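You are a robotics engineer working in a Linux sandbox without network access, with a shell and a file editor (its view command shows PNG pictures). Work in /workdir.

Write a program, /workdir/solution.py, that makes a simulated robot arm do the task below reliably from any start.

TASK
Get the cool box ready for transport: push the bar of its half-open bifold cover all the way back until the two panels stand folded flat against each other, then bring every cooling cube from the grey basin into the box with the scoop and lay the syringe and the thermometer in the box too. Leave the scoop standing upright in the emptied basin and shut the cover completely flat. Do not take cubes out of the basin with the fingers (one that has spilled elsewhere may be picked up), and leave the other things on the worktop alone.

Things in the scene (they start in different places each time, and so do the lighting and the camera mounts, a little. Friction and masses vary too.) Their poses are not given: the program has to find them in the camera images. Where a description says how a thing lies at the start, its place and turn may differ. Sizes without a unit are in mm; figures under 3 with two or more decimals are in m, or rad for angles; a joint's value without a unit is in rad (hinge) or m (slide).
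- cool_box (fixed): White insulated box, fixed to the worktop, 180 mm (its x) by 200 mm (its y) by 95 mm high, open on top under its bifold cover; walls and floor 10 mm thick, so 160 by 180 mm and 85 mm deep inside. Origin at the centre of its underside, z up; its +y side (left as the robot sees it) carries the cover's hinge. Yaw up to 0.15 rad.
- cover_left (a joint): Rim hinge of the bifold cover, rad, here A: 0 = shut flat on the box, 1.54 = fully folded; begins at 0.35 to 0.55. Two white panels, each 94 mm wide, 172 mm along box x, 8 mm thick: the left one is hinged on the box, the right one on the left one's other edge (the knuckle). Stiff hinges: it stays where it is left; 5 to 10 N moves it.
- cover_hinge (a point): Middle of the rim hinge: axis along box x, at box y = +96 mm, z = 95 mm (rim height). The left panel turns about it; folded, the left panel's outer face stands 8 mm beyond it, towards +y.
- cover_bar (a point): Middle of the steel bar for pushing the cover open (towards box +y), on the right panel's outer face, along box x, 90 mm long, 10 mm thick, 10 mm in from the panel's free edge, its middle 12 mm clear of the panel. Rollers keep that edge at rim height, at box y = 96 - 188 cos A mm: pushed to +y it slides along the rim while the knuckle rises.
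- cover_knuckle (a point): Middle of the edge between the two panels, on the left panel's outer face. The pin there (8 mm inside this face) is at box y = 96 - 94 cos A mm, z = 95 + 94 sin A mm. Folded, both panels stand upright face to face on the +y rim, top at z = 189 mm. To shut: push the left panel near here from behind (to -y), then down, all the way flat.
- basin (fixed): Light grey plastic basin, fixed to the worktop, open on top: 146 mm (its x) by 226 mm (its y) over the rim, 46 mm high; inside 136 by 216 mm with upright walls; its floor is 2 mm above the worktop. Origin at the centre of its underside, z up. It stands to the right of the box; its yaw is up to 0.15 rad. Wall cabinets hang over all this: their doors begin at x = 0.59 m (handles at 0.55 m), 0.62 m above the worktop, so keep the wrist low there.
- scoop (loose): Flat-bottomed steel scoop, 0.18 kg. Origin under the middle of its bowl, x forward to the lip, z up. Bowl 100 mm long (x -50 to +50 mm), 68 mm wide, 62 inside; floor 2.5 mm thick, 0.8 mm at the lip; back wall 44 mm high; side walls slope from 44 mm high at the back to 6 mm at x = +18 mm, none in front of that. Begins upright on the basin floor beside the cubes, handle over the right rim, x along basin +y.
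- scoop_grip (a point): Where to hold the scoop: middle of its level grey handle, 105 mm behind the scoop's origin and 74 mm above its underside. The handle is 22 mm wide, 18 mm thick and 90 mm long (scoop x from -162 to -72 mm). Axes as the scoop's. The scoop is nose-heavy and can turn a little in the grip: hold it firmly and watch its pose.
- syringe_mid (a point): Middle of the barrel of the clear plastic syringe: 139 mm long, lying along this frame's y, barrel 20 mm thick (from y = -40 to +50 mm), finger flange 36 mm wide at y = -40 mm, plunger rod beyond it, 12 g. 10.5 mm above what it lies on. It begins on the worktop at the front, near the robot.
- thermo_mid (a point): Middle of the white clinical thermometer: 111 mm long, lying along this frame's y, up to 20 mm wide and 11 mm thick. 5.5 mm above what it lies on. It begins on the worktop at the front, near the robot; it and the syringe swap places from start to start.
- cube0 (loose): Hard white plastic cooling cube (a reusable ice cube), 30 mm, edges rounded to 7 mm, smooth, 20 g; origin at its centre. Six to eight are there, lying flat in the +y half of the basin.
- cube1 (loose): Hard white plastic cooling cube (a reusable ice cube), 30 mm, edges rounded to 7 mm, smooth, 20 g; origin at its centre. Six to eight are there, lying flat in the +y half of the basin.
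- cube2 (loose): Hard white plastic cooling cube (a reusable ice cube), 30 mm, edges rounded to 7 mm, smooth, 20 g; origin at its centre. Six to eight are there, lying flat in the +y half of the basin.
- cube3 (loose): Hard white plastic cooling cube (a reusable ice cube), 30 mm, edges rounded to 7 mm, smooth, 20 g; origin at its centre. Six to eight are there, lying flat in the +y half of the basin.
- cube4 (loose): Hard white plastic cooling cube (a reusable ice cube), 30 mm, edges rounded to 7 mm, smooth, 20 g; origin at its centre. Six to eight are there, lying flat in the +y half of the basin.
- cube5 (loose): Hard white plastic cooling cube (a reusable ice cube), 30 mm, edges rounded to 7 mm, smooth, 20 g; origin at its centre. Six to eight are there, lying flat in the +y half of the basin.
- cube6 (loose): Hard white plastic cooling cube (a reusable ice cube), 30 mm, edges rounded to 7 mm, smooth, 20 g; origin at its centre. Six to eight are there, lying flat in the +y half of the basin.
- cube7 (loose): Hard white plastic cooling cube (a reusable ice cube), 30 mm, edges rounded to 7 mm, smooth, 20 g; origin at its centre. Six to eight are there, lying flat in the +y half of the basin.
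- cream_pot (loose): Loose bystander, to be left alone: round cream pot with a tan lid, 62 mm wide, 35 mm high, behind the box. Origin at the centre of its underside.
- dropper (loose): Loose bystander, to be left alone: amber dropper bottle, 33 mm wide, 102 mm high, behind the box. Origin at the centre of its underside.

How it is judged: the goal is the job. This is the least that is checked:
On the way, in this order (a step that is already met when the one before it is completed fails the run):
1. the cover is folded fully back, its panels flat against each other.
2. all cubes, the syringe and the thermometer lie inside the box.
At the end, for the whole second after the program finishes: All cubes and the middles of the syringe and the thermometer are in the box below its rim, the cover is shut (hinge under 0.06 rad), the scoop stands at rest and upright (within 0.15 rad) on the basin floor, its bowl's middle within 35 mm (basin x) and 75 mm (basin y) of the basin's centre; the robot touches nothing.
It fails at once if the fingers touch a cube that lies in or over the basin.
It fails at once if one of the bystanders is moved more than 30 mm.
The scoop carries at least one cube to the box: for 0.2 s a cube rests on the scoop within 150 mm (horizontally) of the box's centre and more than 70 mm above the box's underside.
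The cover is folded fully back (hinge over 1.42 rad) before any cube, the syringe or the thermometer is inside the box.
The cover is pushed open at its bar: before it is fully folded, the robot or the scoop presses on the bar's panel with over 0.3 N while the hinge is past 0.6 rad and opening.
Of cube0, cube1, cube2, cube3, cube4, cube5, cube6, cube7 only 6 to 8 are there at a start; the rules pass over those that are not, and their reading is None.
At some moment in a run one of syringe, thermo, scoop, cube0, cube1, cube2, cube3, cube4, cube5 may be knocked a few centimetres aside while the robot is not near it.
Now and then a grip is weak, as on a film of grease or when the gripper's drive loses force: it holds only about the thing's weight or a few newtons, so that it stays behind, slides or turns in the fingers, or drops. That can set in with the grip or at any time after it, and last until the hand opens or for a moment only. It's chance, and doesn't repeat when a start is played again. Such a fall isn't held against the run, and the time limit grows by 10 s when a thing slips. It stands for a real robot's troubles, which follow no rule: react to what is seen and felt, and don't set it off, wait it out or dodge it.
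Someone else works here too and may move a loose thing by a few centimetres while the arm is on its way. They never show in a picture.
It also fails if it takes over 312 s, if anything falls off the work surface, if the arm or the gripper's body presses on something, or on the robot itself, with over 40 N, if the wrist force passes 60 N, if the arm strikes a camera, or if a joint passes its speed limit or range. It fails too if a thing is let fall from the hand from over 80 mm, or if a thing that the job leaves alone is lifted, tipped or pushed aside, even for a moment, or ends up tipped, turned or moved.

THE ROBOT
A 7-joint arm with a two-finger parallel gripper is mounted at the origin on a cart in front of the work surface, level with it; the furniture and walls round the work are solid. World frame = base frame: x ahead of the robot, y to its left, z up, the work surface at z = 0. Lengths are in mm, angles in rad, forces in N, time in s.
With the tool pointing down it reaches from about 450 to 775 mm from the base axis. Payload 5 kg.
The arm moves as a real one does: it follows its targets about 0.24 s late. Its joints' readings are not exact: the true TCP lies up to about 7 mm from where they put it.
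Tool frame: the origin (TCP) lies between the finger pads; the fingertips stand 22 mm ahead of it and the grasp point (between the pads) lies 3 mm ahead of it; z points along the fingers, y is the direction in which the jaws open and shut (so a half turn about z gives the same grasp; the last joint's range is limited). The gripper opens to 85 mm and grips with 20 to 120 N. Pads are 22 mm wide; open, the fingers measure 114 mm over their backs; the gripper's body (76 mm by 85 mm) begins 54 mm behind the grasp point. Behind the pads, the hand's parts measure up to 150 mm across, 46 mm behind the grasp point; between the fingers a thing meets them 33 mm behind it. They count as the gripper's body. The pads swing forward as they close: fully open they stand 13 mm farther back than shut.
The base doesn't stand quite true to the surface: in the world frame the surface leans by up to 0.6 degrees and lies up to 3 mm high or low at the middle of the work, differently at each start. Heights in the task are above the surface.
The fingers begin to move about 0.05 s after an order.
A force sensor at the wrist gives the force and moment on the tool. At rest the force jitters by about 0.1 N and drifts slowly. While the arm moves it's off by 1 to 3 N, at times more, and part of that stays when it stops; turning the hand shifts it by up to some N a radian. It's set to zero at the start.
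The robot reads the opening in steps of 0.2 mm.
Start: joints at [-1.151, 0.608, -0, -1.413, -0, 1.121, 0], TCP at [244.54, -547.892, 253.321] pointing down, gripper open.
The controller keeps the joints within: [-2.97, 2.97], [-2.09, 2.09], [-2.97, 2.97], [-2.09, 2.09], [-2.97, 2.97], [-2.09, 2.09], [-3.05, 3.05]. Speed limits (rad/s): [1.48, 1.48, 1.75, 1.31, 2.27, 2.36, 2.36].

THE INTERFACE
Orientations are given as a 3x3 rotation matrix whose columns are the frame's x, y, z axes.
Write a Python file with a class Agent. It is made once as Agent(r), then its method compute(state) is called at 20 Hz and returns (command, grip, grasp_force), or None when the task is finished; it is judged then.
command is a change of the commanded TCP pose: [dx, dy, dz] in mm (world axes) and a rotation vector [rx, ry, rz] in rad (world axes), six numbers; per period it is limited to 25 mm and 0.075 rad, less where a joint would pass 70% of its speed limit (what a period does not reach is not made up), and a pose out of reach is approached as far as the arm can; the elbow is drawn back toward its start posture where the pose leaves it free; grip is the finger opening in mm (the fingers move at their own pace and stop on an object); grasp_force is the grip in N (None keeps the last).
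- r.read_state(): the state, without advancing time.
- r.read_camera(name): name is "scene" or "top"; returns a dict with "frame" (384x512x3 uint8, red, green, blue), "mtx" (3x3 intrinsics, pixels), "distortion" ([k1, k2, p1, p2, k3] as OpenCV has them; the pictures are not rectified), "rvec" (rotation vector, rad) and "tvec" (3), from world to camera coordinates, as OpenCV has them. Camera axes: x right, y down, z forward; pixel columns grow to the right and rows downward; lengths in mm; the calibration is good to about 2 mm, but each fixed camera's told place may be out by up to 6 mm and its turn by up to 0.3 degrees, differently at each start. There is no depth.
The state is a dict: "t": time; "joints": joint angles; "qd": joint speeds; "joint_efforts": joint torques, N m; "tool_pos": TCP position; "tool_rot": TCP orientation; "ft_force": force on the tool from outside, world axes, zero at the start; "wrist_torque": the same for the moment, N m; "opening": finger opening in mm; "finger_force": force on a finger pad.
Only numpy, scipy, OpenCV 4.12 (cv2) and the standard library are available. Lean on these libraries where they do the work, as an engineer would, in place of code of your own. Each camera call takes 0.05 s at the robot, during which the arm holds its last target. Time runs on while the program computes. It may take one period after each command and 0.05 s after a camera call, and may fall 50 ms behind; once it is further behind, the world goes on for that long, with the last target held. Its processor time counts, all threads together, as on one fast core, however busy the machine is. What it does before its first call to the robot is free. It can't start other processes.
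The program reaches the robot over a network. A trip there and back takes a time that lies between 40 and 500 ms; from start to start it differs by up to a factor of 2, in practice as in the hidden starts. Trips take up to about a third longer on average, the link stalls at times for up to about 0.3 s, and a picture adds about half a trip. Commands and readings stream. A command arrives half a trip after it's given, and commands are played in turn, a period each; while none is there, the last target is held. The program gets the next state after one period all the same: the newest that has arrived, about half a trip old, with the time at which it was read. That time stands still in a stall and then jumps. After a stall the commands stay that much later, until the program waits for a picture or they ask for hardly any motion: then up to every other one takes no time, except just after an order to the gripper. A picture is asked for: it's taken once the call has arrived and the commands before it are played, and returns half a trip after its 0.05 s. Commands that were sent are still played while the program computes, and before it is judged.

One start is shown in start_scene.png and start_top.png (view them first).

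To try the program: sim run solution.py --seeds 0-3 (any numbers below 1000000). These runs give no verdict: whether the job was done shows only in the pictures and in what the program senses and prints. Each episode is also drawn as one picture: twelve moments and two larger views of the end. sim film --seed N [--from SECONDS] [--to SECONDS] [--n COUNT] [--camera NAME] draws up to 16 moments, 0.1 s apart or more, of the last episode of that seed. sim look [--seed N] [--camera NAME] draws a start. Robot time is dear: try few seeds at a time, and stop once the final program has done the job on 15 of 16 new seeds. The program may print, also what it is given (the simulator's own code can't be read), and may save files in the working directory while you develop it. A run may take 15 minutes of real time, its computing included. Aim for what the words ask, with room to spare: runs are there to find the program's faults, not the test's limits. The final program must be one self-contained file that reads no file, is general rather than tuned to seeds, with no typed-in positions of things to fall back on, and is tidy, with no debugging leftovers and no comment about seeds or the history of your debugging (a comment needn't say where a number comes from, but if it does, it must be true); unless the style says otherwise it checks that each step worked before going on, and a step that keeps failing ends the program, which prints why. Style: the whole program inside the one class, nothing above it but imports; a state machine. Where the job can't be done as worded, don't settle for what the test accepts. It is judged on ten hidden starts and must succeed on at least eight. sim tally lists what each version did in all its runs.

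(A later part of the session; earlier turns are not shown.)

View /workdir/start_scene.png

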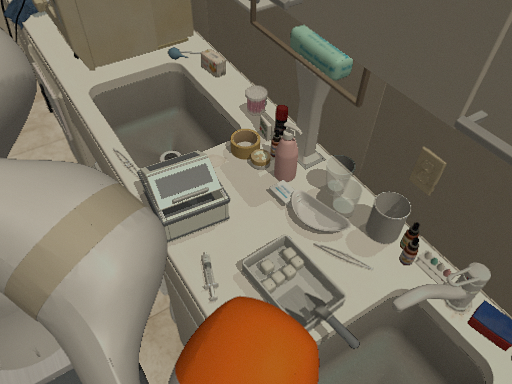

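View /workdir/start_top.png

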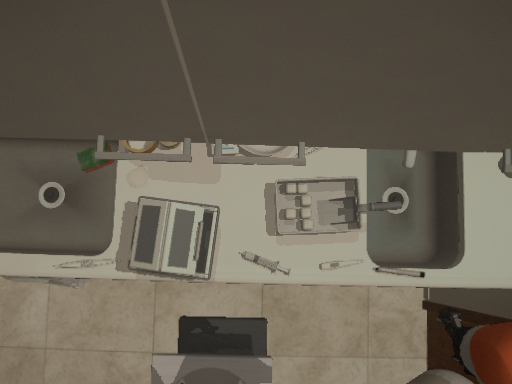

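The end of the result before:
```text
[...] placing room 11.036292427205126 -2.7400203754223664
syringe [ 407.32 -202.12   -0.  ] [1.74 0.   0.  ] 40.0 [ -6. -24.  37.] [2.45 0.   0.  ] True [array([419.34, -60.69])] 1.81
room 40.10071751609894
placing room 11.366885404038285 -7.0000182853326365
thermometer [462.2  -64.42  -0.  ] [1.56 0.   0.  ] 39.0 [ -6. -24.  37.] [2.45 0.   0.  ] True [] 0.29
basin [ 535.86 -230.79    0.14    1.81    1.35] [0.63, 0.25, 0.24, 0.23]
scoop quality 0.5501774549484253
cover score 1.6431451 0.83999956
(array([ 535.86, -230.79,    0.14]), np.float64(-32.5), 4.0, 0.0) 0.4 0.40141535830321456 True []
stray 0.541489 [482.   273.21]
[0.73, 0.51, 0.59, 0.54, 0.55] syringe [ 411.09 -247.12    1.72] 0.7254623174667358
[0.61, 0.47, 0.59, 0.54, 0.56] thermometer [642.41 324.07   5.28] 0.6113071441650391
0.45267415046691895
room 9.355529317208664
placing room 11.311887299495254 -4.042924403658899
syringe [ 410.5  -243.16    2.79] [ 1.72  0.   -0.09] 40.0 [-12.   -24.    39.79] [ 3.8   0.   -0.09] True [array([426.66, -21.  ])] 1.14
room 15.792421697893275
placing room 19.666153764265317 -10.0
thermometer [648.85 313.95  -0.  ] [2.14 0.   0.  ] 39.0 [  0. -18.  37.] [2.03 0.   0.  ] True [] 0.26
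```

```bash
cd /workdir; time sim run dev.py --seeds 1-4 > r1.txt; cut -c1-260 r1.txt
```

```text
seed 1: ran (171.71 s, 1.49 s of it while the program computed)
  peaks (forces smoothed over 0.04 s; joint_speed as a share of its limit): {'wrist_N': 40.98, 'joint_speed': 0.49}; upsets: ['cube1 knocked at 35.9 s']
  printed:
    log 221941_1539
       0.0 s  survey
       0.7 s  feel_box
      12.3 s  open_cover
      20.3 s  feel_inside
    resync 0.013760820946591612 3.901826928316745e-05
    bias [ 6.83 -8.88  3.39] box [481.47 136.39   0.13]
      31.3 s  assess
    basin [ 572.5  -173.53    0.01    0.57   -1.51] [0.68, 0.68, 0.68, 0.4]
    cover score 0.86042154 0.5014652
    scoop quality 0.6758090257644653
    cover 1.54 scoop [  0.51 -48.83   2.  ] [1.63 0.   0.  ] cubes [[50.0, 72.0, 0.967526912689209], [50.0, 34.0, 0.9633669853210449], [18.0, 74.0, 0.9346907734870911], [-50.0, 36.0, 0.9247772693634033], [-14.0, 72.0, 0.9234576225280762], [-48.0, 72.0, 0.92272
      33.2 s  take_scoop
    follow [-0.42  7.91  0.   -0.    0.    0.  ] 0.5477999448776245 0.524398148059845
    resync 0.0223369388581178 2.945298548631842e-05
    grip 20.244000000000003 117.30143666267395 0.1309571253614741 [-0.33 -0.28 -2.13 -0.13 -0.   -0.  ]
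      45.2 s  load
    side 1.055287343354557
    floor 1.1888145452178946 sag -0.003966612014453757
    lane -30.0 4.0 end 111.18302238105794
      63.8 s  pour
      69.5 s  review_basin
    cubes [[22.0, 80.0, 0.9709064364433289], [52.0, 70.0, 0.9689302444458008], [50.0, 34.0, 0.9629159569740295]]
      69.5 s  load
    floor 6.500893678558825 sag 0.03400989924968265
    lane 32.5 4.0 end 108.49143591143641
      87.2 s  pour
      93.1 s  review_basin
    cubes []
      93.1 s  park_scoop
    floor 5.806520099395357 sag 0.06455822528687723
     102.5 s  assess
    cover score 0.8557091 0.54136014
    scoop quality 0.6932087540626526
    cover 1.54 scoop [  1.55 -22.57   2.  ] [1.59 0.   0.  ] cubes [] False
    stray 0.24721557 [670.   -71.53]
    [0.86, 0.44, 0.46, 0.44, 0.36] syringe [408.35 -84.72   1.78] 0.8564490079879761
    [0.69, 0.41, 0.38, 0.34, 0.33] thermometer [ 391.1  -265.8     1.54] 0.6943216919898987
    in box 7 of 7 [0.99 0.98 0.98 0.97 0.96 0.96 0.96] lying {'syringe': array([408.35, -84.72,   1.78]), 'thermometer': array([ 391.1 , -265.8 ,    1.54])}
     105.9 s  pick
    room 24.214756015425422
    [0.84, 0.45, 0.49, 0.42, 0.36] follow [-0.48 -0.91  0.01] 0.8430656790733337 0.8317059
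    room 24.214756015425422
    pick syringe [408.35 -84.72   1.78] [407.52 -80.81   2.79] [1.78 0.   0.09] [407.44 -80.8    1.  ]
    width 18.075
     118.4 s  lay
    placing room 13.624856731198633 -6.565568184467896
    resync 0.020645010339807025 2.0802850261100193e-05
    lay [ -6.   -18.    39.79] [2.69 0.   0.09] True [477.82 117.76  45.53] 18.075
     132.4 s  assess
    cover score 0.8360908 0.5221771
    scoop quality 0.6968187689781189
    cover 1.54 scoop [  1.49 -22.5    2.  ] [1.59 0.   0.  ] cubes [] False
    stray 0.25355878 [670.   -71.53]
    [0.69, 0.34, 0.36, 0.36, 0.32] thermometer [ 391.11 -265.76    1.54] 0.6923192143440247
    in box 7 of 7 [0.98 0.98 0.97 0.96 0.96 0.94 0.72] lying {'thermometer': array([ 391.11, -265.76,    1.54])}
     134.2 s  pick
    room 46.23351564719684
    [0.77, 0.24, 0.22, 0.23, 0.23] follow [-0.    0.86 -0.  ] 0.7717233300209045 0.7655287
    room 46.23351564719684
    resync 0.015432202245609134 2.2951282816473244e-05
    pick thermometer [ 391.11 -265.76    1.54] [ 391.5  -253.77   -0.  ] [1.54 0.   0.  ] [ 391.54 -253.78   -0.38]
    width 17.593
     148.6 s  lay
    placing room 18.726303308761658 -10.0
    lay [ 0. -0. 37.] [1.52 0.   0.  ] True [481.51 136.41  61.03] 17.593
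     157.1 s  assess
    cover score 0.8559429 0.534047
    scoop quality 0.6951665282249451
    cover 1.54 scoop [  1.54 -22.45   2.  ] [1.59 0.   0.  ] cubes [] False
    stray 0.25117496 [670.   -71.53]
    in box 7 of 7 [0.99 0.98 0.98 0.97 0.96 0.96 0.96] lying {}
     158.9 s  shut_cover
    shut [477.61 166.78 103.04]
     168.0 s  assess
    cover score 1.4377704 0.80935174
    scoop quality 0.6942939162254333
    cover 0.02 scoop [  1.47 -22.57   2.  ] [1.59 0.   0.  ] cubes [] False
     169.8 s  the box is packed and shut
seed 2: ran (100.99 s, 0.81 s of it while the program computed)
  peaks (forces smoothed over 0.04 s; joint_speed as a share of its limit): {'wrist_N': 25.91, 'joint_speed': 0.49}; upsets: ['syringe was moved 19 mm at 3.0 s', 'cube4 knocked at 47.8 s']
  printed:
    log 221941_1538
       0.0 s  survey
       0.8 s  feel_box
      13.0 s  open_cover
      21.3 s  feel_inside
    resync 0.020491810502544967 3.932544864169871e-05
    bias [-2.23 -4.47  3.14] box [512.31 105.82  -0.12]
      31.5 s  assess
    basin [ 568.87 -202.25   -0.07   -1.56   -1.51] [0.71, 0.43, 0.71, 0.35]
    cover score 0.9409767 0.5928905
    scoop quality 0.6722438335418701
    cover 1.54 scoop [  1.78 -51.12   2.  ] [1.45 0.   0.  ] cubes [[50.0, 78.0, 0.9861481785774231], [-16.0, 34.0, 0.9842231273651123], [18.0, 76.0, 0.9841301441192627], [-18.0, 70.0, 0.9794027805328369], [-50.0, 74.0, 0.9763400554656982], [-50.0, 36.0, 0.971
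      33.4 s  take_scoop
    follow [ 1.22 -6.75  0.   -0.01  0.    0.  ] 0.6950483322143555 0.691088080406189
    resync 0.0345138778493818 6.918688058349373e-05
    grip 20.003 117.18558669090271 0.13147075532850155 [ 0.3  -0.06 -1.92 -0.13  0.01 -0.  ]
      45.9 s  load
      48.3 s  the scoop came down on something
      48.3 s  review_basin
    cubes [[50.0, 78.0, 0.9859223365783691], [18.0, 76.0, 0.9842643737792969], [16.0, 34.0, 0.9515607953071594], [-50.0, 88.0, 0.8175400495529175], [-50.0, 32.0, 0.6688913106918335]]
      50.3 s  load
      54.4 s  the scoop came down on something
      54.4 s  review_basin
    cubes [[50.0, 78.0, 0.9860795736312866], [18.0, 76.0, 0.9845514297485352], [16.0, 34.0, 0.95102858543396], [-50.0, 90.0, 0.8252995014190674], [-50.0, 32.0, 0.7089381217956543]]
      56.4 s  load
      60.5 s  the scoop came down on something
      60.5 s  review_basin
    cubes [[50.0, 78.0, 0.9861915111541748], [18.0, 76.0, 0.9843941926956177], [16.0, 34.0, 0.9511908292770386], [-50.0, 88.0, 0.8272048234939575], [-50.0, 32.0, 0.7243205308914185]]
      62.5 s  load
      66.6 s  the scoop came down on something
      66.6 s  review_basin
    cubes [[50.0, 78.0, 0.9860891103744507], [18.0, 76.0, 0.9845258593559265], [16.0, 34.0, 0.9507824182510376], [-50.0, 88.0, 0.8362252116203308], [-50.0, 32.0, 0.707098126411438]]
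      68.6 s  load
      72.7 s  the scoop came down on something
      72.7 s  review_basin
    cubes [[50.0, 78.0, 0.9861004948616028], [18.0, 76.0, 0.9843761920928955], [16.0, 34.0, 0.9511874318122864], [-50.0, 88.0, 0.8310409784317017], [-50.0, 32.0, 0.7027871608734131]]
      74.7 s  load
      78.8 s  the scoop came down on something
      78.8 s  review_basin
    cubes [[50.0, 78.0, 0.9862569570541382], [18.0, 76.0, 0.9844721555709839], [16.0, 34.0, 0.9511553049087524], [-50.0, 88.0, 0.8235034346580505], [-50.0, 32.0, 0.696918785572052]]
      80.8 s  load
      84.8 s  the scoop came down on something
      84.8 s  review_basin
    cubes [[50.0, 78.0, 0.9860031604766846], [18.0, 76.0, 0.9844684600830078], [16.0, 34.0, 0.9510889053344727], [-50.0, 88.0, 0.8308923840522766], [-50.0, 32.0, 0.7135658264160156]]
      86.9 s  load
      90.9 s  the scoop came down on something
      90.9 s  review_basin
    cubes [[50.0, 78.0, 0.986209511756897], [18.0, 76.0, 0.984333872795105], [16.0, 34.0, 0.9512165784835815], [-50.0, 88.0, 0.8253556489944458], [-50.0, 32.0, 0.7154725790023804]]
      93.0 s  load
      97.0 s  the scoop came down on something
      97.0 s  review_basin
    cubes [[50.0, 78.0, 0.9860485792160034], [18.0, 76.0, 0.9844484329223633], [16.0, 34.0, 0.9503201246261597], [-50.0, 88.0, 0.8269679546356201], [-50.0, 32.0, 0.6977648735046387]]
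      99.1 s  load
      99.1 s  giving up in load: 9 tries to scoop up the cubes were not enough
seed 3: ran (190.99 s, 1.83 s of it while the program computed)
  peaks (forces smoothed over 0.04 s; joint_speed as a share of its limit): {'wrist_N': 38.72, 'joint_speed': 0.49}; upsets: ['syringe was moved 25 mm at 2.0 s', 'cube5 knocked at 29.9 s']
  printed:
    log 221941_1541
       0.0 s  survey
       0.9 s  feel_box
      15.1 s  open_cover
      23.6 s  feel_inside
    resync 0.02996436049587828 4.737288563310252e-05
    bias [3.55 2.95 1.  ] box [514.05 124.1    0.03]
      34.7 s  assess
    basin [ 584.2  -203.6     0.07   -0.4     1.86] [0.64, 0.64, 0.26, 0.64]
    cover score 0.8222586 0.47389615
    scoop quality 0.6564486026763916
    cover 1.54 scoop [-13.67 -50.41   2.  ] [1.63 0.   0.  ] cubes [[50.0, 76.0, 0.9587240219116211], [-22.0, 90.0, 0.9329003095626831], [-52.0, 72.0, 0.9280791282653809], [18.0, 70.0, 0.8776428699493408], [16.0, 36.0, 0.857244610786438], [-52.0, 32.0, 0.84770
      36.6 s  take_scoop
    follow [-20.48 -16.92   0.    -0.05   0.     0.  ] 0.3988763093948364 0.27555519342422485
      40.7 s  the scoop has been moved
      40.7 s  assess
    cover score 0.8232699 0.4703985
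    scoop quality 0.6567527055740356
    cover 1.54 scoop [-13.64 -50.44   2.  ] [1.63 0.   0.  ] cubes [[50.0, 76.0, 0.9587053060531616], [-22.0, 90.0, 0.9308502078056335], [-52.0, 72.0, 0.927030086517334], [18.0, 70.0, 0.8770804405212402], [16.0, 36.0, 0.8562466502189636], [-52.0, 32.0, 0.84509
      44.2 s  take_scoop
    follow [-21.13 -18.75   0.    -0.04   0.     0.  ] 0.3390713334083557 0.27443039417266846
    grip 20.244000000000003 116.56972092809156 0.13037670666310427 [-0.23 -0.   -1.39 -0.13 -0.01  0.  ]
      54.2 s  load
    side -2.905719077659416
    floor 2.280736764790305 sag 0.004506304721510766
    lane 27.5 4.0 end 107.6815003440927
      73.5 s  pour
      79.2 s  review_basin
    cubes [[-54.0, 72.0, 0.9119840860366821], [-26.0, 92.0, 0.9053781032562256], [-52.0, 32.0, 0.8449549078941345]]
      79.2 s  load
    floor 4.06541588449744 sag 0.02271758408048126
    lane -32.5 4.0 end 110.02287716107676
      97.9 s  pour
     103.7 s  review_basin
    cubes []
     103.7 s  park_scoop
    floor 5.839478837365917 sag 0.053076028278540965
     112.3 s  assess
    cover score 0.823719 0.43850997
    scoop quality 0.6879522204399109
    cover 1.54 scoop [  0.01 -25.08   2.  ] [1.64 0.   0.  ] cubes [] False
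    stray 0.4607333 [406.  180.4]
    [0.89, 0.46, 0.4, 0.44, 0.41] syringe [ 423.44 -208.39    1.63] 0.8888182640075684
    [0.7, 0.42, 0.4, 0.4, 0.38] thermometer [430.31 -78.69   1.71] 0.7027616500854492
    in box 5 of 6 [0.99 0.98 0.97 0.97 0.76] lying {'syringe': array([ 423.44, -208.39,    1.63]), 'thermometer': array([430.31, -78.69,   1.71])}
     115.8 s  pick
    room 28.638172499482906
    [0.55, 0.52, 0.46, 0.53, 0.39] follow [ -8.91 -24.91   3.1 ] 0.548673152923584 0.52471924
    room 28.638172499482906
    pick syringe [ 423.44 -208.39    1.63] [ 423.2 -204.4   -0. ] [1.63 0.   0.  ] [ 423.13 -204.41   -3.59]
    width 18.075
     130.4 s  lay
    placing room 10.41959769225538 1.3145593388141101
    resync 0.021304036813237254 2.212474665687235e-05
    lay [ -6. -18.  13.] [3.77 0.   0.  ] False None 18.075
     146.8 s  assess
    cover score 0.7831163 0.44838816
    scoop quality 0.688506007194519
    cover 1.54 scoop [  0.01 -25.13   2.  ] [1.64 0.   0.  ] cubes [] False
    stray 0.39596277 [678.  -89.6]
    [0.7, 0.4, 0.4, 0.35, 0.39] thermometer [430.33 -78.8    1.71] 0.7017239928245544
    in box 5 of 6 [0.99 0.98 0.97 0.97 0.77] lying {'thermometer': array([430.33, -78.8 ,   1.71])}
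     148.6 s  pick
    room 18.450308264423427
    [0.62, 0.24, 0.22, 0.23, 0.23] follow [-0.14  1.06 -0.01] 0.6236570477485657 0.61850375
    room 18.450308264423427
    pick thermometer [430.33 -78.8    1.71] [428.62 -66.92  -0.  ] [1.71 0.   0.  ] [428.53 -66.94  -3.2 ]
    width 17.111
     161.7 s  lay
    placing room 19.88217970886403 -10.0
    lay [-0.  0. 37.] [1.61 0.   0.  ] True [514.09 124.05  40.11] 17.111
     175.6 s  assess
    cover score 0.78707623 0.444225
    scoop quality 0.6887445449829102
    cover 1.54 scoop [  0.06 -25.12   2.  ] [1.64 0.   0.  ] cubes [] False
    stray 0.40444726 [678.  -89.6]
    in box 6 of 6 [0.99 0.97 0.97 0.97 0.77 0.76] lying {}
     177.4 s  shut_cover
    shut [513.22 154.72 102.68]
     187.2 s  assess
    cover score 1.3445516 0.7292121
    scoop quality 0.6894937753677368
    cover 0.02 scoop [  0.03 -25.23   2.  ] [1.64 0.   0.  ] cubes [] False
     189.0 s  the box is packed and shut
seed 4: ran (193.23 s, 2.22 s of it while the program computed)
  peaks (forces smoothed over 0.04 s; joint_speed as a share of its limit): {'wrist_N': 44.23, 'joint_speed': 0.66}
  printed:
    log 221942_1540
       0.0 s  survey
       0.8 s  feel_box
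      13.2 s  open_cover
      21.7 s  feel_inside
    resync 0.031639832111702536 3.788522635021413e-05
    bias [ 7.28 -3.28  6.22] box [499.46 146.13  -0.13]
      33.9 s  assess
    basin [ 576.54 -187.33    0.11    3.02   -1.54] [0.72, 0.37, 0.72, 0.72]
    cover score 0.93790185 0.55269134
    scoop quality 0.6794041395187378
    cover 1.54 scoop [ 17.53 -48.17   2.  ] [1.71 0.   0.  ] cubes [[52.0, 74.0, 0.9274685382843018], [-16.0, 74.0, 0.9256895780563354], [-50.0, 40.0, 0.9218478202819824], [-50.0, 74.0, 0.9091473817825317], [-14.0, 40.0, 0.8889994621276855], [18.0, 72.0, 0.864
      35.8 s  take_scoop
    follow [-0.61  5.07  0.    0.01  0.    0.  ] 0.4959160387516022 0.4933958351612091
    resync 0.01607697991149537 3.933098128710838e-05
    grip 20.244000000000003 117.28491425514221 0.14073476529747336 [ 0.45  0.03 -2.47 -0.14 -0.04  0.  ]
      49.0 s  load
    side 1.8416860143951723
    floor 0.5794930143490262 sag -0.008694724057547861
    lane -32.5 4.0 end 111.39571707752899
      69.9 s  pour
      75.6 s  review_basin
    cubes [[52.0, 74.0, 0.9258356690406799], [18.0, 72.0, 0.8572787046432495]]
      75.6 s  load
    floor 5.386969428038583 sag 0.020521895333378545
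    lane 32.5 4.0 end 108.43489129851848
      94.4 s  pour
     100.5 s  review_basin
    cubes []
     100.5 s  park_scoop
    resync 2.9651854976524272 0.0032606843858265008
    floor 4.169246690583947 sag 0.03891735910453409
     110.9 s  assess
    cover score 0.90940344 0.52255285
    scoop quality 0.7283728122711182
    cover 1.54 scoop [  1.65 -24.39   2.  ] [1.69 0.   0.  ] cubes [] False
    stray 0.41251224 [356.   276.67]
    [0.85, 0.46, 0.5, 0.31, 0.42] syringe [ 371.57 -283.25    1.45] 0.84991455078125
    [0.62, 0.37, 0.33, 0.41, 0.24] thermometer [415.81 -99.51   1.78] 0.623234748840332
    in box 6 of 6 [0.98 0.98 0.98 0.96 0.86 0.79] lying {'syringe': array([ 371.57, -283.25,    1.45]), 'thermometer': array([415.81, -99.51,   1.78])}
     114.4 s  pick
    room 71.55114584298741
    [0.73, 0.47, 0.41, 0.37, 0.34] follow [ 0.2  -1.49  0.01] 0.7320641279220581 0.72799957
    room 71.55114584298741
    resync 0.07588060257453652 0.00011597561821127955
    pick syringe [ 371.57 -283.25    1.45] [ 372.05 -279.28   -0.  ] [1.45 0.   0.  ] [ 372.06 -279.28   -0.34]
    width 18.075
     132.4 s  lay
    placing room 8.111349952075287 2.6231527893326785
    resync 0.02356284948130536 5.29215703520008e-05
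    lay [ -6. -18.  13.] [3.41 0.   0.  ] False None 18.075
     149.1 s  assess
    cover score 0.918759 0.5281091
    scoop quality 0.7264151573181152
    cover 1.54 scoop [  1.66 -24.31   2.  ] [1.69 0.   0.  ] cubes [] False
    stray 0.44436052 [354.   278.67]
    [0.63, 0.42, 0.34, 0.22, 0.37] thermometer [415.8  -99.46   1.78] 0.6279392838478088
    in box 6 of 6 [0.98 0.98 0.98 0.96 0.86 0.78] lying {'thermometer': array([415.8 , -99.46,   1.78])}
     150.9 s  pick
    room 18.595747050869264
    [0.67, 0.35, 0.17, 0.2, 0.17] follow [-0.38  0.24 -0.  ] 0.6728152632713318 0.6690149
    room 18.595747050869264
    pick thermometer [415.8  -99.46   1.78] [413.32 -87.72   1.37] [1.78 0.   0.04] [413.29 -87.73  -0.  ]
    width 17.111
     163.8 s  lay
    placing room 18.180097853802017 -10.0
    lay [-6.    0.   38.37] [1.65 0.   0.04] True None 17.111
     177.3 s  assess
    cover score 0.91892505 0.528072
    scoop quality 0.7264826893806458
    cover 1.54 scoop [  1.65 -24.39   2.  ] [1.69 0.   0.  ] cubes [] False
    stray 0.44616336 [356.   276.67]
    in box 6 of 6 [0.98 0.97 0.96 0.96 0.86 0.77] lying {}
     179.1 s  shut_cover
    shut [503.54 176.47 102.76]
     189.2 s  assess
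    cover score 1.3111248 0.83335036
    scoop quality 0.7299089431762695
    cover 0.02 scoop [  1.67 -24.34   2.  ] [1.69 0.   0.  ] cubes [] False
     191.0 s  the box is packed and shut
seed 1 drawn, picture: /workdir/pics/film_20_1.png
seed 2 drawn, picture: /workdir/pics/film_20_2.png
seed 3 drawn, picture: /workdir/pics/film_20_3.png
seed 4 drawn, picture: /workdir/pics/film_20_4.png
4 run

real	11m6.879s
user	0m0.056s
sys	0m0.020s
```

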